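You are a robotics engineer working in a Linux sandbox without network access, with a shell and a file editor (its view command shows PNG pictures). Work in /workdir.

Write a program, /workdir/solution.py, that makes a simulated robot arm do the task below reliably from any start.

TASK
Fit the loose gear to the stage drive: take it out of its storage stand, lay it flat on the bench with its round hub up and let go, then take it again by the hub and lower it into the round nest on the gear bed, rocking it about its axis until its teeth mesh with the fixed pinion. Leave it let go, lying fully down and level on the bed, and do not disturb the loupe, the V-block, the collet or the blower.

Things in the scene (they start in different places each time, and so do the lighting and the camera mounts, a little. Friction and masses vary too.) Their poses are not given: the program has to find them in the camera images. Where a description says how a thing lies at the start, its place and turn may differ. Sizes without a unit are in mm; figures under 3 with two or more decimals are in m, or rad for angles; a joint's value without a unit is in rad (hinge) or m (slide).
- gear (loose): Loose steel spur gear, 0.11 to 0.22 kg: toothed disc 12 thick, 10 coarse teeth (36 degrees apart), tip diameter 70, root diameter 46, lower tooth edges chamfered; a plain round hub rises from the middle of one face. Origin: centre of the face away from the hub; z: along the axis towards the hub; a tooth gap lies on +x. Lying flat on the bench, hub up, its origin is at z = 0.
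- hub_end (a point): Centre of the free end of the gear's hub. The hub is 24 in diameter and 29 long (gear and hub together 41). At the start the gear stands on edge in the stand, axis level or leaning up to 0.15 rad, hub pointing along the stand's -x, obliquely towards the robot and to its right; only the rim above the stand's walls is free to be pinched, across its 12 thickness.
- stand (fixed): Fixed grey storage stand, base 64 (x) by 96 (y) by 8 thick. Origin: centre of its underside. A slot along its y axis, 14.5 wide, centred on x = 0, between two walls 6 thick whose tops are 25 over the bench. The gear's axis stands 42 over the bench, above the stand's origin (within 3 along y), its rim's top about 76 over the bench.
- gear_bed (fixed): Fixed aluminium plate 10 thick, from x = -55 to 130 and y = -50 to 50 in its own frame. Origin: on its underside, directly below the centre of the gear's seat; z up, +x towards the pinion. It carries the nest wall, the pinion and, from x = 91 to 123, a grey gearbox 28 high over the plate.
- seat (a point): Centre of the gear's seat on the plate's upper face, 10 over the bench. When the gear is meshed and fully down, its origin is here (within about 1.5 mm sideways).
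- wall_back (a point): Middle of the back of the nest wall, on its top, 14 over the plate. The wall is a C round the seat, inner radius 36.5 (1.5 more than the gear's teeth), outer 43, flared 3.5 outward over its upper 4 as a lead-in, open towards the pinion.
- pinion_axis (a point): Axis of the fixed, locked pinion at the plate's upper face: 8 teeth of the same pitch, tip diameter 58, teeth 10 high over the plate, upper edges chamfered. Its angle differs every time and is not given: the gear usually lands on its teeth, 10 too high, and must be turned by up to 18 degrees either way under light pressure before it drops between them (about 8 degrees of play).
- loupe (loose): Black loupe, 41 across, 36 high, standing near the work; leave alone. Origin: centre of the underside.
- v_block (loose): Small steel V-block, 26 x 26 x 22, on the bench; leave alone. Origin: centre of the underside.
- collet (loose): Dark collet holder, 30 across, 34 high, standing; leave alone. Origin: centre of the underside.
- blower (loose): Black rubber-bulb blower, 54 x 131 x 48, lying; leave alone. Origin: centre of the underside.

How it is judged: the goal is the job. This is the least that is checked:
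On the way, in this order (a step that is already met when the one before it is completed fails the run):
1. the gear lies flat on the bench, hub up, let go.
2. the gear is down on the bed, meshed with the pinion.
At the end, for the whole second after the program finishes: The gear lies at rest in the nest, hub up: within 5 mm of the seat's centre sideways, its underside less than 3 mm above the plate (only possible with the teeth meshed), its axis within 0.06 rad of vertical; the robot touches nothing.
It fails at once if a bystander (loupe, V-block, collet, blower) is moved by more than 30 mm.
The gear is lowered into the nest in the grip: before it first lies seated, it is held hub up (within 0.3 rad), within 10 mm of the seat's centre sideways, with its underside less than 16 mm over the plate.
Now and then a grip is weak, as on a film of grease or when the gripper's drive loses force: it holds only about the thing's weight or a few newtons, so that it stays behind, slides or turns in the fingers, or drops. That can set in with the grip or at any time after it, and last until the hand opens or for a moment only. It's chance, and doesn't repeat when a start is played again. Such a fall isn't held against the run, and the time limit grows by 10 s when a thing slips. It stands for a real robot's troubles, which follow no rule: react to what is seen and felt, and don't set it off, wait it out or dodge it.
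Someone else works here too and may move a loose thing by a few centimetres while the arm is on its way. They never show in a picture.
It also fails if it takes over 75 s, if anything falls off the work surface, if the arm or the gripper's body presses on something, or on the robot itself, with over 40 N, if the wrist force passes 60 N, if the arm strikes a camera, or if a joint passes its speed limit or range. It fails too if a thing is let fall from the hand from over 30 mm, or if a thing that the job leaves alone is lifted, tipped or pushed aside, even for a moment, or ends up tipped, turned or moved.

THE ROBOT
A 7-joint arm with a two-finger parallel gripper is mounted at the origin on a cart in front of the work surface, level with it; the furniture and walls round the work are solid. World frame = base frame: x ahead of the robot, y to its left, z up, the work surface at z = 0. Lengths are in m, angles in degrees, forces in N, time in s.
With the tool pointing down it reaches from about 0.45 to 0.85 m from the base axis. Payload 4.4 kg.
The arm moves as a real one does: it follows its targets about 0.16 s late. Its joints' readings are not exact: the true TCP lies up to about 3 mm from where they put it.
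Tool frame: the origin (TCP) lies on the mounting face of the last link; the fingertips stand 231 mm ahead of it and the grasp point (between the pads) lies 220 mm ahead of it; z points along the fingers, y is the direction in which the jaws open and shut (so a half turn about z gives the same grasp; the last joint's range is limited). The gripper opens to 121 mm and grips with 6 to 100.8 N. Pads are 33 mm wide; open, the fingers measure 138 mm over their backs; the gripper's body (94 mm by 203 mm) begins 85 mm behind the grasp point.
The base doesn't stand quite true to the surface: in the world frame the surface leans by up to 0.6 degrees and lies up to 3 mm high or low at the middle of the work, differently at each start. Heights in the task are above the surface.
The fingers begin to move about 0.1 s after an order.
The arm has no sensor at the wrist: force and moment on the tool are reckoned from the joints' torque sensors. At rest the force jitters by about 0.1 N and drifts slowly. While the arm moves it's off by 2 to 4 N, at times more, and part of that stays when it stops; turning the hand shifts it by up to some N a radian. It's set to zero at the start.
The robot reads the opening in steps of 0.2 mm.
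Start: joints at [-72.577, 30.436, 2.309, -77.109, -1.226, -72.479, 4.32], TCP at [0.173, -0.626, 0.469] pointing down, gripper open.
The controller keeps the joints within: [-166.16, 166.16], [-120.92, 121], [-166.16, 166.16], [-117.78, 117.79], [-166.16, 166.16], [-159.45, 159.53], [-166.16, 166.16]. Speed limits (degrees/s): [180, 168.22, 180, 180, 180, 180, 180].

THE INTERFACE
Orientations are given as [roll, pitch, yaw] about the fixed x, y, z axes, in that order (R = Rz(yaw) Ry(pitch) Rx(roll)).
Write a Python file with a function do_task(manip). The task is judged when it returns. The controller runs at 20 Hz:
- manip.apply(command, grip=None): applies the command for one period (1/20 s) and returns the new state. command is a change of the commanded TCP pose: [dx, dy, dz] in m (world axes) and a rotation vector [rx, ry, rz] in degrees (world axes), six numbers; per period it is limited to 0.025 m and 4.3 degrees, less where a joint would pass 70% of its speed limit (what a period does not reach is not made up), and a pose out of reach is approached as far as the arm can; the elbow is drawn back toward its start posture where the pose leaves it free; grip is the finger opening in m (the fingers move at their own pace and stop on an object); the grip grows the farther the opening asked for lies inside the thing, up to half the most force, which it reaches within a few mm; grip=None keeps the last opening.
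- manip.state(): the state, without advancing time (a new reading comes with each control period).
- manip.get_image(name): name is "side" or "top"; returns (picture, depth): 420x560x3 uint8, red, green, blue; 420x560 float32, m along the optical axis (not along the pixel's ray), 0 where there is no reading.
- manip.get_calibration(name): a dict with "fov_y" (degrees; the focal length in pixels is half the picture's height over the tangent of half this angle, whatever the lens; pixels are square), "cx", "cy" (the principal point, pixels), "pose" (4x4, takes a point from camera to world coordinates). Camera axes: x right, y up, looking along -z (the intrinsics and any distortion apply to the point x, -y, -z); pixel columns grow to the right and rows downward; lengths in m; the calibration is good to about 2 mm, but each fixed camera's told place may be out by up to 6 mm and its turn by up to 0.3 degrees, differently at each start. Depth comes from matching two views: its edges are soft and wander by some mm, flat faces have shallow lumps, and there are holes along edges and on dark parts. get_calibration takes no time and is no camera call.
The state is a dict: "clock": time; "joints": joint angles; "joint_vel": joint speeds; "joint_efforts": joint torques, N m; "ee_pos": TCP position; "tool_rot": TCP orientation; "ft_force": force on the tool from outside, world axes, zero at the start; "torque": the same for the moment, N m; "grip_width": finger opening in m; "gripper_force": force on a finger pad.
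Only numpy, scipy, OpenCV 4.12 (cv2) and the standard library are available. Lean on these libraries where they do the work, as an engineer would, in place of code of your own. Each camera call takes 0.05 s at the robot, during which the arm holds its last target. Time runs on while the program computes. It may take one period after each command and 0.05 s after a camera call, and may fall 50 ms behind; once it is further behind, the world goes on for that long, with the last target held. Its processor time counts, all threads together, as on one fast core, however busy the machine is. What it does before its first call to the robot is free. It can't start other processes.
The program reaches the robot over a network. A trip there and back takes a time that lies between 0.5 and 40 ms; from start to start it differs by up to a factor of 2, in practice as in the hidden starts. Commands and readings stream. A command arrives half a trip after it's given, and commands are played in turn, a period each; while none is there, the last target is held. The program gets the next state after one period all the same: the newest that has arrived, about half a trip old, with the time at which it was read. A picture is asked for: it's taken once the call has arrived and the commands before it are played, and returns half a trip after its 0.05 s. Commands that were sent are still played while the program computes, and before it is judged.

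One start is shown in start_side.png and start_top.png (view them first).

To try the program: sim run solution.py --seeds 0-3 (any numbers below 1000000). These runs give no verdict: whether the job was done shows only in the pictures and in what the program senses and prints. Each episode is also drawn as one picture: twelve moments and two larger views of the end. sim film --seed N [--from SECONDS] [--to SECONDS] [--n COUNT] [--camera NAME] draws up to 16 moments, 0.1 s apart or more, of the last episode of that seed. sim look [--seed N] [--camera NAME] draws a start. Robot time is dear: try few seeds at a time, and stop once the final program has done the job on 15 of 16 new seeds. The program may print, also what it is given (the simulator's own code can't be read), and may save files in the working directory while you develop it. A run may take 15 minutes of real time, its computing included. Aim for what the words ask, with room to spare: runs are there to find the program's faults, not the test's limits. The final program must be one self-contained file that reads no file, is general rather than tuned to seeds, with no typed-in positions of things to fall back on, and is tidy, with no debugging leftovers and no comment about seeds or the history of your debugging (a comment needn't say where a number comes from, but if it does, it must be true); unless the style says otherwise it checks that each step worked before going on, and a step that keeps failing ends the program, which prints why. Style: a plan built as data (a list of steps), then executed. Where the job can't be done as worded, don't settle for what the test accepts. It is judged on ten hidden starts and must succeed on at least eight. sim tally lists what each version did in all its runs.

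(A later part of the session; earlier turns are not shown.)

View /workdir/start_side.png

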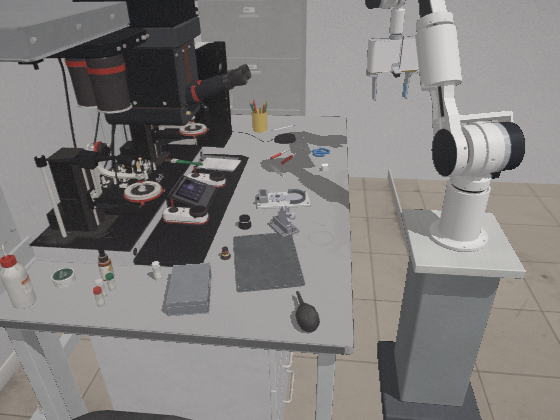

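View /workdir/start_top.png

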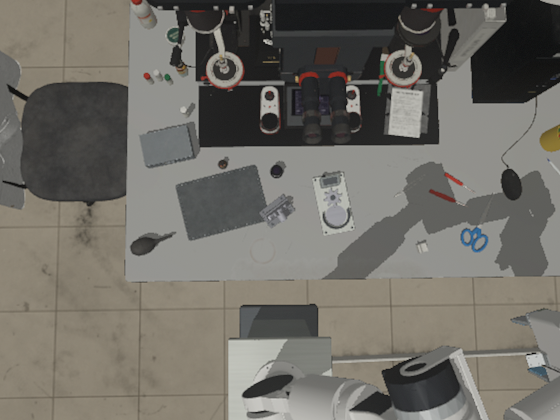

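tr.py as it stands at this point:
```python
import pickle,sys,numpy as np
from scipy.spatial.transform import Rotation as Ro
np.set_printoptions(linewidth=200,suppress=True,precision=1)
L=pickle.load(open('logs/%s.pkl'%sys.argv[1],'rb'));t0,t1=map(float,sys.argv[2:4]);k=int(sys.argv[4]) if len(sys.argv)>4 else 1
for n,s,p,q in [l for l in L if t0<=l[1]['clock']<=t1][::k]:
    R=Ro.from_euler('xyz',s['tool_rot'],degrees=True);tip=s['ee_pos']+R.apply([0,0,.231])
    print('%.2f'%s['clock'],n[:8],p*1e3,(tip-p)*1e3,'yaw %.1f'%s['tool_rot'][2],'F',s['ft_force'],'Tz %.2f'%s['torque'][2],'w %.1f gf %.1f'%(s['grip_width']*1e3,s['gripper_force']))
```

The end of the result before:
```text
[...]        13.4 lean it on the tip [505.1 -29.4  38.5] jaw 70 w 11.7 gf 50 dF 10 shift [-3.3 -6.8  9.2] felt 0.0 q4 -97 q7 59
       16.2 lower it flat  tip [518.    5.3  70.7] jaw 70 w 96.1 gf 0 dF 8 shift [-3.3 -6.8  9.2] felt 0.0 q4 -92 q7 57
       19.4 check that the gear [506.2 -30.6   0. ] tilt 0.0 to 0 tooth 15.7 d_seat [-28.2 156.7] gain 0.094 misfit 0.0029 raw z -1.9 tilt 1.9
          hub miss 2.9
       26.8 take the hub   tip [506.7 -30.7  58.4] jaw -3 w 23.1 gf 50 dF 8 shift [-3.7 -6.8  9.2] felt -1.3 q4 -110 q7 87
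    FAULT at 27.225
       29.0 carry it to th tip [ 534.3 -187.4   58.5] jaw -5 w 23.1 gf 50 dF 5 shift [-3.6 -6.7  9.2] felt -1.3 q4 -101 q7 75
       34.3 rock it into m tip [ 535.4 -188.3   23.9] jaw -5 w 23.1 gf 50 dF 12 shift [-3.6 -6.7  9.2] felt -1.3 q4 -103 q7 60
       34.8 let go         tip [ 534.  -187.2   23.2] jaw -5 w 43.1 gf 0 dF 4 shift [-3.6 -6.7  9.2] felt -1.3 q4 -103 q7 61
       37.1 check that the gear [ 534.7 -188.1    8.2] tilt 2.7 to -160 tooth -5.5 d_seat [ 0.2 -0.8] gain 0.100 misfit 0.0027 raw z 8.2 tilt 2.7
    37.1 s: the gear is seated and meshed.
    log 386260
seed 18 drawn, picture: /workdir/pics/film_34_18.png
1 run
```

```bash
cd /workdir; python3 tr.py 402859 31 47.8 4 | cut -c1-6,16-; echo; python3 tr.py 420930 48 64 6| cut -c1-6,16-; echo; python3 tr.py 404346 31.5 38.8 3| cut -c1-6,16-
```

```text
31.03 [ 563.4 -237.1   48.8] [-0.2 -0.3  2.8] yaw -125.2 F [-3.4 -1.1 -0.7] Tz 0.52 w 23.1 gf 50.4
31.23 [ 563.4 -237.1   46.2] [-0.2 -0.3  2.8] yaw -125.2 F [-4.3 -1.1 -0.8] Tz 0.66 w 23.1 gf 50.4
31.43 [ 563.4 -237.1   44.9] [-0.3 -0.3  1.6] yaw -125.2 F [-4.  -0.6 -0.9] Tz 0.57 w 23.1 gf 50.4
31.63 [ 563.4 -237.1   44. ] [-0.2 -0.3  1.4] yaw -125.2 F [-3.2 -0.8 -0.5] Tz 0.47 w 23.1 gf 50.4
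31.83 [ 563.4 -237.1   43.1] [-0.6 -0.2  0.6] yaw -123.1 F [-2.9  0.  -0.2] Tz 0.39 w 23.1 gf 50.4
32.03 [ 563.4 -237.1   42.2] [-0.3 -0.3  1.1] yaw -119.3 F [-2.2 -1.2 -0.5] Tz 0.37 w 23.1 gf 50.4
32.23 [ 563.4 -237.1   41.3] [-0.2 -0.4  1.4] yaw -115.3 F [-3.1 -1.7 -1. ] Tz 0.49 w 23.1 gf 50.4
32.43 [ 563.4 -237.1   40.4] [-0.2 -0.4  1.4] yaw -111.3 F [-3.2 -0.6 -1. ] Tz 0.46 w 23.1 gf 50.4
32.63 [ 563.4 -237.1   39.5] [-0.1 -0.3  1.4] yaw -107.6 F [-2.5 -2.  -1.2] Tz 0.45 w 23.1 gf 50.4
32.83 [ 563.4 -237.1   38.6] [-0.7 -0.4  1.8] yaw -109.3 F [-3.2 -1.9 -0.8] Tz 0.50 w 23.1 gf 50.4
33.03 [ 563.4 -237.1   37.7] [-0.  -0.7  1.7] yaw -110.6 F [-3.2 -2.4 -0.5] Tz 0.63 w 23.1 gf 50.4
33.23 [ 563.4 -237.1   36.8] [0.7 0.2 1.2] yaw -107.6 F [-1.4 -1.   0.2] Tz 0.45 w 23.1 gf 50.4
33.43 [ 563.4 -237.1   35.9] [ 0.9 -0.3  2. ] yaw -109.2 F [ 1.1 -0.8  1.1] Tz 0.53 w 23.1 gf 50.4
33.63 [ 563.5 -237.1   36.5] [ 1.3 -0.3  0.9] yaw -110.6 F [0.1 1.  5.6] Tz 0.52 w 23.1 gf 50.4
33.83 [ 563.5 -237.1   36.4] [1.2 0.  0.8] yaw -107.6 F [-1.  -0.5  2.8] Tz 0.69 w 23.1 gf 50.4
34.03 [ 563.5 -237.1   35.7] [ 1.  -0.3  1.9] yaw -109.2 F [ 2.3 -0.9  2.6] Tz 0.73 w 23.1 gf 50.4
34.23 [ 563.6 -237.    36.4] [ 1.2 -0.4  1. ] yaw -110.6 F [-0.2  2.3  6.4] Tz 0.64 w 23.1 gf 50.4
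34.43 [ 563.6 -237.    36.3] [ 1. -0.  1.] yaw -107.7 F [0.8 1.7 4.4] Tz 0.43 w 23.1 gf 50.4
34.63 [ 563.7 -237.    35.7] [ 0.8 -0.4  1.8] yaw -109.2 F [3.2 1.3 3.6] Tz 0.52 w 23.1 gf 50.4
34.83 [ 563.8 -236.9   36.3] [ 1.  -0.6  1.1] yaw -110.6 F [0.7 2.8 5. ] Tz 0.51 w 23.1 gf 50.4
35.03 [ 563.8 -236.9   36.2] [ 0.8 -0.1  1. ] yaw -107.7 F [0.9 1.1 3.1] Tz 0.47 w 23.1 gf 50.4
35.23 [ 563.8 -236.8   35.3] [ 0.8 -0.5  2.1] yaw -109.2 F [2.8 1.8 3.7] Tz 0.56 w 23.1 gf 50.4
35.43 [ 563.8 -236.8   36.2] [ 1.1 -0.6  1.1] yaw -110.6 F [-0.   2.4  8.4] Tz 0.58 w 23.1 gf 50.4
35.63 [ 563.8 -236.8   36.1] [ 0.8 -0.2  1.1] yaw -107.7 F [-0.6  1.3  5.3] Tz 0.62 w 23.1 gf 50.4
35.83 [ 563.8 -236.8   35.6] [ 0.8 -0.5  1.8] yaw -109.2 F [1.9 0.7 4.2] Tz 0.72 w 23.1 gf 50.4
36.03 [ 563.8 -236.8   36.2] [ 1.  -0.6  1.1] yaw -110.6 F [0.  2.3 8.2] Tz 0.58 w 23.1 gf 50.4
36.23 [ 563.8 -236.8   36.1] [ 0.8 -0.2  1.1] yaw -107.7 F [1.2 1.6 5.2] Tz 0.40 w 23.1 gf 50.4
36.43 [ 563.8 -236.8   35.6] [ 0.7 -0.5  1.8] yaw -109.2 F [3.4 1.1 3.8] Tz 0.53 w 23.1 gf 50.4
36.63 [ 563.9 -236.8   36.2] [ 0.9 -0.6  1.1] yaw -110.6 F [1.6 3.3 8. ] Tz 0.34 w 23.1 gf 50.4
36.83 [ 563.9 -236.7   36.1] [ 0.7 -0.3  1.1] yaw -107.7 F [1.4 3.2 4.6] Tz 0.26 w 23.1 gf 50.4
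37.03 [ 563.9 -236.7   35.2] [ 0.7 -0.5  2.1] yaw -109.2 F [2.6 2.4 4.7] Tz 0.54 w 23.1 gf 50.4
37.23 [ 563.9 -236.7   36.1] [ 1.  -0.7  1.1] yaw -110.6 F [0.4 3.8 8.9] Tz 0.42 w 23.1 gf 50.4
37.43 [ 563.9 -236.7   36. ] [ 0.8 -0.3  1.1] yaw -107.7 F [1.2 1.4 4.7] Tz 0.41 w 23.1 gf 50.4
37.63 [ 563.9 -236.7   35.1] [ 0.8 -0.5  2.2] yaw -109.2 F [3.9 1.2 5.2] Tz 0.47 w 23.1 gf 50.4
37.83 [ 563.9 -236.7   36. ] [ 1.1 -0.6  1.1] yaw -110.6 F [2.  1.7 9. ] Tz 0.35 w 23.1 gf 50.4
38.03 [ 563.9 -236.7   35.9] [ 0.8 -0.3  1.2] yaw -107.7 F [ 1.8 -0.1  4.7] Tz 0.41 w 23.1 gf 50.4
38.23 [ 563.9 -236.7   35. ] [ 0.8 -0.5  2.2] yaw -109.2 F [2.9 1.  4.9] Tz 0.62 w 23.1 gf 50.4
38.43 [ 563.9 -236.7   35.9] [ 1.1 -0.6  1.1] yaw -110.6 F [ 0.   2.3 11.6] Tz 0.56 w 23.1 gf 50.4
38.63 [ 563.9 -236.7   35.7] [ 0.9 -0.4  1.4] yaw -107.7 F [1.1 1.6 4.8] Tz 0.36 w 23.1 gf 50.4
38.83 [ 563.9 -236.7   34.8] [ 0.9 -0.5  2.4] yaw -109.2 F [2.6 2.2 6.2] Tz 0.56 w 23.1 gf 50.4
39.03 [ 563.9 -236.7   35.9] [ 1.2 -0.6  1.1] yaw -110.6 F [0.5 3.2 9.8] Tz 0.41 w 23.1 gf 50.4
39.23 [ 563.9 -236.7   35.8] [ 0.9 -0.4  1.3] yaw -107.7 F [0.  2.3 6.1] Tz 0.43 w 23.1 gf 50.4
39.43 [ 563.9 -236.7   34.9] [ 0.9 -0.5  2.3] yaw -109.2 F [2.7 2.5 6.4] Tz 0.54 w 23.1 gf 50.4
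39.63 [ 563.9 -236.7   35.9] [ 1.2 -0.6  1.1] yaw -110.6 F [-0.1  3.9  9.7] Tz 0.45 w 23.1 gf 50.4
39.83 [ 563.9 -236.7   35.6] [ 0.9 -0.4  1.4] yaw -107.7 F [0.9 2.7 5.5] Tz 0.30 w 23.1 gf 50.4
40.03 [ 563.9 -236.7   34.7] [ 0.9 -0.5  2.4] yaw -109.2 F [3.2 3.2 6.9] Tz 0.44 w 23.1 gf 50.4
40.23 [ 563.9 -236.7   35.9] [ 1.2 -0.7  1.1] yaw -110.6 F [ 1.7  4.4 10.6] Tz 0.16 w 23.1 gf 50.4
40.43 [ 563.9 -236.7   35.8] [ 0.9 -0.4  1.3] yaw -107.7 F [1.9 2.7 7.5] Tz 0.18 w 23.1 gf 50.4
40.63 [ 563.9 -236.7   34.9] [ 0.9 -0.5  2.3] yaw -109.2 F [5.1 2.8 6.7] Tz 0.21 w 23.1 gf 50.4
40.83 [ 563.9 -236.7   35.9] [ 1.1 -0.7  1.1] yaw -110.6 F [ 2.   3.6 10.8] Tz 0.19 w 23.1 gf 50.4
41.03 [ 563.9 -236.7   35.6] [ 0.9 -0.4  1.5] yaw -107.7 F [2.6 2.  6.1] Tz 0.14 w 23.1 gf 50.4
41.23 [ 563.9 -236.7   34.7] [ 0.9 -0.5  2.4] yaw -109.2 F [2.9 2.6 7.5] Tz 0.51 w 23.1 gf 50.4
41.43 [ 563.9 -236.7   35.9] [ 1.2 -0.6  1.1] yaw -110.6 F [ 0.1  4.1 10.5] Tz 0.39 w 23.1 gf 50.4
41.63 [ 563.9 -236.7   35.6] [ 0.9 -0.4  1.5] yaw -107.7 F [0.4 2.2 5.9] Tz 0.39 w 23.1 gf 50.4
41.83 [ 563.9 -236.7   34.7] [ 1.  -0.5  2.4] yaw -109.2 F [2.7 2.6 7.2] Tz 0.51 w 23.1 gf 50.4
42.03 [ 563.9 -236.7   35.8] [ 1.2 -0.6  1.1] yaw -110.6 F [ 0.   2.9 10.2] Tz 0.47 w 23.1 gf 50.4
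42.23 [ 563.9 -236.7   35.5] [ 0.9 -0.4  1.5] yaw -107.7 F [0.9 1.8 6.5] Tz 0.35 w 23.1 gf 50.4
42.43 [ 563.9 -236.7   34.6] [ 1.  -0.5  2.4] yaw -109.2 F [3.1 2.  6.9] Tz 0.52 w 23.1 gf 50.4
42.63 [ 563.9 -236.7   35.8] [ 1.2 -0.6  1.1] yaw -110.6 F [ 1.3  2.7 10.6] Tz 0.32 w 23.1 gf 50.4
42.83 [ 563.9 -236.7   35.3] [ 0.9 -0.4  1.7] yaw -107.7 F [0.7 1.  7. ] Tz 0.44 w 23.1 gf 50.4
43.03 [ 563.9 -236.7   34.4] [ 1.  -0.5  2.6] yaw -109.2 F [2.8 1.2 8.7] Tz 0.61 w 23.1 gf 50.4
43.23 [ 563.9 -236.7   35.7] [ 1.3 -0.6  1.2] yaw -110.6 F [ 0.2  2.8 10.4] Tz 0.45 w 23.1 gf 50.4
43.43 [ 563.9 -236.7   35.1] [ 1.  -0.5  1.9] yaw -107.7 F [0.1 1.6 8.1] Tz 0.46 w 23.1 gf 50.4
43.63 [ 563.9 -236.7   34.2] [ 1.1 -0.5  2.7] yaw -109.2 F [2.5 1.7 9.8] Tz 0.60 w 23.1 gf 50.4
43.83 [ 563.9 -236.7   35.6] [ 1.4 -0.6  1.2] yaw -110.6 F [ 0.8  3.5 11.5] Tz 0.31 w 23.1 gf 50.4
44.03 [ 563.9 -236.7   35. ] [ 1.  -0.5  2. ] yaw -107.7 F [1.3 2.3 8.4] Tz 0.23 w 23.1 gf 50.4
44.23 [ 563.9 -236.7   34.1] [ 1.2 -0.5  2.8] yaw -109.2 F [ 3.9  2.6 10.9] Tz 0.37 w 23.1 gf 50.4
44.43 [ 563.9 -236.7   35.4] [ 1.4 -0.7  1.5] yaw -110.6 F [1.8 2.1 9.8] Tz 0.32 w 23.1 gf 50.4
44.63 [ 563.9 -236.7   35.7] [ 1.1 -0.6  1.1] yaw -107.7 F [ 0.7  1.5 11.2] Tz 0.38 w 23.1 gf 50.4
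44.83 [ 563.9 -236.7   35. ] [ 1.  -0.5  2.1] yaw -109.2 F [2.5 1.6 6.5] Tz 0.55 w 23.1 gf 50.4
45.03 [ 563.9 -236.7   35.8] [ 1.2 -0.7  1.2] yaw -110.6 F [ 0.3  3.6 13.3] Tz 0.41 w 23.1 gf 50.4
45.23 [ 563.9 -236.7   35.3] [ 1.  -0.5  1.6] yaw -107.7 F [0.8 2.4 6.3] Tz 0.30 w 23.1 gf 50.4
45.43 [ 563.9 -236.7   34.4] [ 1.  -0.5  2.5] yaw -109.2 F [3.5 2.4 8.7] Tz 0.44 w 23.1 gf 50.4
45.63 [ 563.9 -236.7   35.8] [ 1.3 -0.6  1.2] yaw -110.6 F [ 0.9  3.2 12. ] Tz 0.32 w 23.1 gf 50.4
45.83 [ 563.9 -236.7   35.1] [ 1.  -0.5  1.9] yaw -107.7 F [1.1 2.7 8.9] Tz 0.27 w 23.1 gf 50.4
46.03 [ 563.9 -236.7   34.2] [ 1.1 -0.5  2.7] yaw -109.2 F [ 1.9  2.  10.9] Tz 0.66 w 23.1 gf 50.4
46.23 [ 563.9 -236.7   35.6] [ 1.4 -0.6  1.2] yaw -110.6 F [-0.6  3.8 12.3] Tz 0.47 w 23.1 gf 50.4
46.43 [ 563.9 -236.7   35. ] [ 1.  -0.5  2. ] yaw -107.7 F [0.2 2.5 8.6] Tz 0.35 w 23.1 gf 50.4
46.63 [ 563.9 -236.7   34.1] [ 1.1 -0.5  2.8] yaw -109.2 F [ 2.1  3.7 11.7] Tz 0.53 w 23.1 gf 50.4
46.83 [ 563.9 -236.7   35.4] [ 1.4 -0.7  1.5] yaw -110.6 F [ 1.1  4.4 10.3] Tz 0.26 w 23.1 gf 50.4
47.03 [ 563.9 -236.7   35.8] [ 1.1 -0.6  1.1] yaw -107.7 F [ 1.3  4.4 11.7] Tz 0.11 w 23.1 gf 50.4
47.23 [ 563.9 -236.7   34.9] [ 1.  -0.5  2.2] yaw -109.2 F [3.4 3.1 9. ] Tz 0.35 w 23.1 gf 50.4
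47.43 [ 563.9 -236.7   35.8] [ 1.2 -0.6  1.1] yaw -110.6 F [ 1.8  5.  15.4] Tz 0.14 w 23.1 gf 50.4
47.63 [ 563.9 -236.7   35.4] [ 1.  -0.5  1.6] yaw -107.7 F [2.  3.5 8.5] Tz 0.08 w 23.1 gf 50.4

48.02 [ 545.7 -221.6   38.2] [-0.2 -0.4  1.5] yaw -108.2 F [ 4.  -0.4 -0.3] Tz -0.37 w 25.0 gf 47.6
48.33 [ 545.7 -221.6   36.8] [-0.4 -0.1  0.7] yaw -104.6 F [ 2.7  0.7 -0.1] Tz -0.35 w 25.0 gf 47.6
48.62 [ 545.7 -221.6   35.5] [-0.2 -0.4  1.4] yaw -98.7 F [ 3.1  0.4 -0.1] Tz -0.29 w 25.0 gf 47.6
48.92 [ 545.7 -221.6   34.1] [-0.1 -0.4  1.5] yaw -92.7 F [ 0.8 -0.4 -0.2] Tz 0.01 w 25.0 gf 47.6
49.23 [ 545.7 -221.6   32.8] [-0.6 -0.3  1.8] yaw -92.0 F [ 1.5  1.3 -0.3] Tz -0.33 w 25.0 gf 47.6
49.52 [ 545.7 -221.6   31.4] [ 0.4 -0.6  1.6] yaw -92.5 F [3.  0.2 0.2] Tz -0.24 w 25.0 gf 47.6
49.83 [ 545.7 -221.6   31.1] [ 0.1 -0.4  1.2] yaw -92.0 F [2.2 1.8 2.6] Tz -0.46 w 25.0 gf 47.5
50.12 [ 545.7 -221.6   31.1] [ 0.3 -0.9  0.8] yaw -92.5 F [1.5 2.5 7.9] Tz -0.55 w 24.8 gf 47.3
50.42 [ 545.7 -221.6   31. ] [ 0.3 -0.3  1.1] yaw -92.0 F [2.3 1.6 4.2] Tz -0.47 w 25.0 gf 47.5
50.73 [ 545.7 -221.6   30.9] [ 0.4 -0.9  0.9] yaw -92.5 F [1.5 0.3 9.1] Tz -0.14 w 24.8 gf 47.3
51.02 [ 545.7 -221.6   30.8] [-0.7 -1.2  0.7] yaw -86.8 F [ 0.5 -2.7  5.3] Tz -0.35 w 24.8 gf 45.9
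51.33 [ 545.5 -221.8   30.7] [-1.5 -1.9  0.9] yaw -82.8 F [-3.6 -2.8  6.4] Tz -0.37 w 24.8 gf 46.5
51.62 [ 545.4 -221.8   30.5] [-0.7 -0.8  1. ] yaw -87.8 F [0.8 1.3 4.1] Tz -0.58 w 24.8 gf 45.6
51.92 [ 545.4 -221.8   30.4] [ 0.6 -0.5  1.1] yaw -93.7 F [0.6 1.2 6.6] Tz -0.47 w 24.6 gf 45.4
52.23 [ 545.4 -221.8   30.4] [0.9 1.2 1. ] yaw -99.6 F [ 0.2  4.5 10.5] Tz 0.02 w 24.6 gf 45.5
52.52 [ 545.2 -221.5   30.7] [0.3 2.7 1. ] yaw -105.5 F [-3.   8.9 19.6] Tz 0.30 w 24.8 gf 46.4
52.83 [ 544.8 -220.9   31.5] [0.4 2.9 0.6] yaw -108.0 F [-2.3  7.7 18. ] Tz 0.09 w 24.8 gf 47.0
53.12 [ 544.7 -220.7   31.7] [0.2 1.3 0.1] yaw -102.7 F [1.5 1.3 2.1] Tz -0.22 w 24.8 gf 46.2
53.42 [ 544.7 -220.7   30.3] [0.2 0.  1.4] yaw -98.7 F [2.7 0.  1.3] Tz -0.08 w 24.8 gf 45.9
53.73 [ 544.7 -220.6   30.5] [0.1 0.9 1. ] yaw -102.8 F [ 0.8  6.8 11.5] Tz -0.09 w 24.8 gf 45.9
54.02 [ 544.6 -220.4   30.6] [ 0.3 -0.2  0.9] yaw -98.9 F [1.5 2.5 7.2] Tz -0.37 w 24.6 gf 45.5
54.33 [ 544.6 -220.4   30.5] [-0.   0.2  1. ] yaw -101.8 F [ 1.8  6.7 10.6] Tz -0.19 w 24.8 gf 45.9
54.62 [ 544.5 -220.    30.8] [-0.1  1.6  1.1] yaw -107.6 F [-0.7 10.2 18.3] Tz 0.20 w 24.8 gf 46.8
54.92 [ 544.3 -219.3   31.4] [0.4 1.7 0.9] yaw -110.1 F [ 0.1  8.  16.1] Tz 0.20 w 25.0 gf 47.2
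55.23 [ 544.3 -219.2   31.5] [-0.2  0.   0.6] yaw -104.8 F [1.6 2.7 4. ] Tz -0.24 w 24.8 gf 46.6
55.52 [ 544.3 -219.2   30.4] [-0.2 -0.6  1.3] yaw -99.6 F [ 1.5 -0.6  1.2] Tz 0.00 w 24.8 gf 45.9
55.83 [ 544.3 -219.2   30.4] [-0.1 -0.1  1. ] yaw -103.6 F [-0.4  4.  11.4] Tz 0.16 w 24.6 gf 45.8
56.12 [ 544.2 -219.1   30.5] [ 0.2 -0.6  0.9] yaw -100.7 F [0.7 0.  7.2] Tz -0.04 w 24.6 gf 45.5
56.42 [ 544.2 -219.1   30.3] [-0.1 -0.7  1.2] yaw -101.9 F [1.5 1.2 8. ] Tz 0.06 w 24.6 gf 45.7
56.73 [ 544.2 -219.    30.6] [0.2 0.9 1.4] yaw -107.5 F [-0.5  5.8 18.5] Tz 0.46 w 24.8 gf 46.5
57.02 [ 544.1 -218.9   31. ] [ 0.  -0.1  0.8] yaw -104.7 F [1.  1.8 8.8] Tz -0.22 w 24.8 gf 46.6
57.33 [ 544.1 -218.9   30.8] [ 0.1 -0.7  0.7] yaw -98.8 F [ 2.  -0.6  5.1] Tz -0.20 w 24.8 gf 45.8
57.62 [ 544.1 -218.9   30.6] [-0.  -0.9  0.9] yaw -92.7 F [ 3.  -1.8  5.4] Tz -0.20 w 24.8 gf 45.8
57.92 [ 544.1 -218.9   30.3] [-0.4 -0.8  1.2] yaw -93.9 F [ 1.9 -1.2  5.6] Tz -0.18 w 24.6 gf 45.7
58.23 [ 544.1 -218.9   30.3] [-0.3 -0.7  1.1] yaw -99.7 F [ 2.1 -0.4  8.9] Tz -0.41 w 24.6 gf 45.4
58.52 [ 544.1 -218.9   30.4] [0.2 0.5 1.2] yaw -105.6 F [ 0.9  2.8 14.5] Tz 0.10 w 24.6 gf 46.7
58.83 [ 544.1 -218.7   30.8] [1.  1.7 1.1] yaw -109.6 F [ 0.8  7.  16.3] Tz -0.02 w 24.6 gf 47.7
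59.12 [ 544.1 -218.6   30.7] [0.6 0.3 0.7] yaw -104.7 F [3.  0.3 1.6] Tz -0.47 w 24.4 gf 47.0
59.42 [ 544.1 -218.6   29.4] [-0.  -0.4  1.7] yaw -102.3 F [5.5 0.4 3.2] Tz -0.80 w 24.4 gf 46.8
59.73 [ 544.1 -218.5   29.9] [0.1 0.2 1.2] yaw -105.7 F [ 4.3  3.7 13.5] Tz -0.46 w 24.4 gf 46.5
60.02 [ 544.1 -218.5   29.9] [ 0.2 -0.7  0.9] yaw -101.6 F [ 3.5 -2.7  5.4] Tz -0.23 w 24.4 gf 46.6
60.33 [ 544.1 -218.5   29.8] [0.1 0.1 1.3] yaw -105.7 F [ 3.1  1.  12.6] Tz 0.25 w 24.4 gf 46.8
60.62 [ 544.1 -218.5   30. ] [0.7 1.  1.1] yaw -108.1 F [ 1.5  1.6 13.2] Tz 0.29 w 24.3 gf 47.9
60.92 [ 544.1 -218.5   29.4] [ 0.1 -0.5  1.1] yaw -102.8 F [ 4.6 -2.8  2.4] Tz -0.14 w 24.3 gf 47.3
61.23 [ 544.1 -218.5   29.2] [-0.1 -0.8  1. ] yaw -103.9 F [ 3.1  0.2 11. ] Tz 0.07 w 24.3 gf 46.9
61.52 [ 544.1 -218.5   29.2] [ 0.2 -0.3  0.9] yaw -104.5 F [ 2.5 -2.1  7.1] Tz 0.09 w 24.1 gf 47.1
61.83 [ 544.1 -218.5   28.2] [ 0.1 -0.7  1.8] yaw -102.3 F [ 4.7 -2.9  6.4] Tz -0.18 w 24.1 gf 47.3
62.12 [ 544.1 -218.5   28.8] [0.5 0.2 1.2] yaw -106.8 F [4.8 1.7 9.8] Tz 0.04 w 24.1 gf 47.7
62.42 [ 544.1 -218.5   28.3] [ 0.4 -0.6  1.3] yaw -102.9 F [ 6.  -2.3  2.9] Tz -0.45 w 24.1 gf 47.7
62.73 [ 544.1 -218.5   28.4] [ 0.5 -0.3  1. ] yaw -105.7 F [ 5.4  0.8 12.2] Tz 0.01 w 23.9 gf 47.5
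63.02 [ 544.2 -218.4   28.3] [1.  0.4 1.1] yaw -108.1 F [7.3 0.2 8. ] Tz -0.07 w 23.7 gf 48.3
63.33 [ 544.2 -218.4   27.3] [ 0.7 -0.4  1.6] yaw -104.7 F [ 7.5 -2.6  3.9] Tz -0.39 w 23.7 gf 48.3
63.62 [ 544.2 -218.4   27.8] [1.2 0.5 1.2] yaw -109.5 F [8.4 2.6 7.3] Tz 0.09 w 23.7 gf 48.7
63.92 [ 544.3 -218.4   27.4] [ 1.2 -0.1  1.2] yaw -108.6 F [ 7.5 -1.3  4.4] Tz -0.51 w 23.5 gf 48.8

31.52 [ 549.3 -207.    33.7] [-0.4 -0.1  0.3] yaw -121.6 F [-0.2 -1.3  1.1] Tz -0.03 w 23.5 gf 49.4
31.67 [ 549.3 -207.    33. ] [-0.2 -0.3  0.8] yaw -118.8 F [-0.6 -0.8  0.1] Tz -0.09 w 23.5 gf 49.4
31.82 [ 549.3 -207.    32.3] [-0.1 -0.4  1. ] yaw -115.8 F [-0.9 -0.1  2. ] Tz -0.16 w 23.5 gf 49.4
31.97 [ 549.3 -207.    31.7] [-0.1 -0.4  1. ] yaw -112.8 F [-0.7 -0.6  1.5] Tz -0.11 w 23.5 gf 49.4
32.12 [ 549.3 -207.    31. ] [-0.1 -0.4  1. ] yaw -109.8 F [0.9 0.3 1.6] Tz 0.14 w 23.5 gf 49.4
32.27 [ 549.3 -207.    30.3] [-0.1 -0.3  1. ] yaw -107.0 F [ 0.7 -0.2  0.7] Tz 0.11 w 23.5 gf 49.4
32.42 [ 549.3 -207.    29.6] [-0.2 -0.2  1.4] yaw -107.6 F [ 0.4 -0.2 -0. ] Tz 0.06 w 23.5 gf 49.4
32.57 [ 549.3 -207.    29. ] [-0.7 -0.7  1.2] yaw -110.0 F [ 0.9  0.2 -0.2] Tz 0.13 w 23.5 gf 49.4
32.72 [ 549.3 -207.    28.3] [ 0.  -0.7  1.1] yaw -109.4 F [ 0.6  0.4 -0.1] Tz 0.09 w 23.5 gf 49.4
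32.87 [ 549.3 -207.    27.6] [ 0.5 -0.3  0.9] yaw -106.9 F [-0.3  0.4  4. ] Tz 0.09 w 23.5 gf 49.5
33.02 [ 549.3 -207.    27.8] [ 0.3 -0.2  0.7] yaw -107.6 F [1.2 1.2 3.7] Tz 0.19 w 23.5 gf 49.5
33.17 [ 549.3 -207.    27.7] [ 0.2 -0.6  0.8] yaw -110.0 F [0.6 2.  7.1] Tz 0.19 w 23.5 gf 49.5
33.32 [ 549.3 -207.    27.7] [ 0.3 -1.1  0.7] yaw -109.4 F [-1.7  1.4 10.2] Tz 0.10 w 23.5 gf 49.6
33.47 [ 549.3 -207.    27.8] [ 0.5 -1.3  0.7] yaw -107.0 F [0.2 1.4 9.3] Tz 0.19 w 23.5 gf 49.6
33.62 [ 549.3 -207.    27.8] [ 0.5 -0.6  0.7] yaw -107.6 F [0.7 0.9 7.8] Tz 0.08 w 23.5 gf 49.6
33.77 [ 549.3 -207.    27.8] [ 0.4 -0.4  0.6] yaw -110.2 F [-1.   1.2  8.7] Tz -0.03 w 23.5 gf 49.6
33.92 [ 549.3 -207.    27.8] [ 0.5 -0.5  0.7] yaw -113.1 F [-0.5 -0.3  7.9] Tz -0.05 w 23.5 gf 49.6
34.07 [ 549.3 -207.    27.7] [ 0.6 -0.5  0.7] yaw -116.1 F [-0.2 -1.4  8.2] Tz -0.01 w 23.5 gf 49.6
34.22 [ 549.3 -207.    27.7] [ 0.5 -0.6  0.6] yaw -118.9 F [-0.8 -1.1  8.9] Tz -0.10 w 23.5 gf 49.6
34.37 [ 549.3 -207.    27.8] [ 0.4 -1.   0.5] yaw -118.4 F [-2.4 -1.8 11.6] Tz -0.12 w 23.5 gf 49.7
34.52 [ 549.3 -207.    27.8] [ 0.3 -1.4  0.5] yaw -115.8 F [-0.9 -2.6 10.3] Tz -0.07 w 23.5 gf 49.7
34.67 [ 549.3 -207.    27.9] [ 0.3 -1.3  0.6] yaw -112.9 F [-0.8 -2.1  9.6] Tz -0.04 w 23.5 gf 49.6
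34.82 [ 549.3 -207.    27.9] [ 0.3 -1.4  0.6] yaw -109.9 F [-0.  -2.8  8.3] Tz 0.01 w 23.5 gf 49.6
34.97 [ 549.3 -207.    27.9] [ 0.3 -1.2  0.5] yaw -106.9 F [-0.6 -2.   7.8] Tz -0.08 w 23.5 gf 49.6
35.12 [ 549.3 -207.    27.8] [ 0.2 -0.9  0.3] yaw -103.9 F [-0.5 -1.5  4.8] Tz -0.10 w 23.5 gf 49.5
35.27 [ 549.3 -207.    27.3] [-0.5 -0.4  0.1] yaw -100.8 F [-1.9 -2.2 -0.2] Tz -0.30 w 23.5 gf 49.4
35.42 [ 549.3 -207.    26.6] [-0.2 -0.4  0.7] yaw -98.8 F [-1.9 -2.5  1. ] Tz -0.26 w 23.5 gf 49.4
35.57 [ 549.3 -207.    26. ] [-0.8 -0.4  1.2] yaw -100.4 F [-1.3 -1.6  1.5] Tz -0.17 w 23.5 gf 49.4
35.72 [ 549.3 -207.    26. ] [-0.6 -0.1  0.5] yaw -102.9 F [-3.5  1.5 10.3] Tz 0.27 w 23.5 gf 49.5
35.87 [ 549.3 -206.9   26. ] [-0.4 -0.2  0.4] yaw -102.4 F [-2.7  0.4  8.2] Tz 0.13 w 23.5 gf 49.5
36.02 [ 549.3 -206.9   25.7] [-0.1 -0.4  0.2] yaw -99.8 F [-1.7 -1.2  1.4] Tz -0.01 w 23.5 gf 49.4
36.17 [ 549.3 -206.9   25. ] [-0.1 -0.4  0.8] yaw -99.0 F [-2.  -0.9 -0.2] Tz 0.02 w 23.3 gf 49.3
36.32 [ 549.3 -206.9   25. ] [-0.5 -0.2  0.6] yaw -101.3 F [-3.4  0.3  7.5] Tz 0.13 w 23.5 gf 49.4
36.47 [ 549.2 -206.9   25. ] [-0.3  0.1  0.5] yaw -103.1 F [-5.9  1.7 10.9] Tz 0.19 w 23.5 gf 49.6
36.62 [ 549.1 -206.9   25.1] [ 0.  -0.2  0.4] yaw -101.6 F [-3.8 -0.5  7.3] Tz -0.04 w 23.5 gf 49.6
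36.77 [ 549.1 -206.9   24.6] [ 0.1 -0.4  0.3] yaw -99.0 F [-3.  -2.8  1.6] Tz -0.28 w 23.3 gf 49.4
36.92 [ 549.1 -206.9   23.9] [-0.2 -0.3  1. ] yaw -99.6 F [-2.6 -1.6  1.8] Tz -0.12 w 23.3 gf 49.4
37.07 [ 549.1 -206.9   23.2] [-0.3 -0.   1.2] yaw -102.2 F [-3.4  1.1  5.8] Tz 0.41 w 23.3 gf 49.4
37.22 [ 549.1 -206.9   23.5] [-0.2 -0.4  0.3] yaw -104.9 F [-2.5 -0.2  4.1] Tz 0.59 w 23.3 gf 49.7
37.37 [ 549.1 -206.9   23.1] [-0.1 -0.5  0.5] yaw -104.4 F [-3.  -1.   4.7] Tz 0.36 w 23.3 gf 49.8
37.52 [ 549.1 -206.9   22.6] [ 0.2 -0.7  0.6] yaw -101.8 F [-1.2 -2.8  1.7] Tz -0.02 w 23.3 gf 49.8
37.67 [ 549.1 -206.9   22. ] [ 0.2 -0.7  1.1] yaw -101.0 F [-0.8 -3.2  1.5] Tz 0.11 w 23.3 gf 49.8
37.82 [ 549.1 -206.9   21.3] [-0.3 -0.5  1.4] yaw -103.3 F [ 0.2 -2.3  4.4] Tz 0.50 w 23.3 gf 49.8
37.97 [ 549.2 -206.9   21.5] [-0.2 -0.4  0.4] yaw -105.1 F [ 0.6 -4.2  5.8] Tz 0.57 w 23.3 gf 49.9
38.12 [ 549.2 -206.9   21. ] [ 0.1 -0.5  0.5] yaw -103.6 F [ 0.6 -5.3  3.3] Tz 0.21 w 23.3 gf 49.9
38.27 [ 549.2 -206.9   20.4] [ 0.3 -0.5  0.7] yaw -101.0 F [ 1.3 -6.5  1.4] Tz 0.12 w 23.3 gf 49.9
38.42 [ 549.2 -206.9   19.7] [-0.1 -0.5  1.3] yaw -101.6 F [ 1.2 -5.6  3. ] Tz 0.17 w 23.3 gf 49.9
38.57 [ 549.2 -206.9   20.2] [ 0.  -0.4  0.6] yaw -104.2 F [-1.7 -1.4 12.6] Tz 0.41 w 23.3 gf 49.8
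38.72 [ 549.2 -206.9   20.2] [-0.  -0.3  0.6] yaw -104.8 F [-3.1 -1.8 10.6] Tz 0.33 w 23.3 gf 49.8
```

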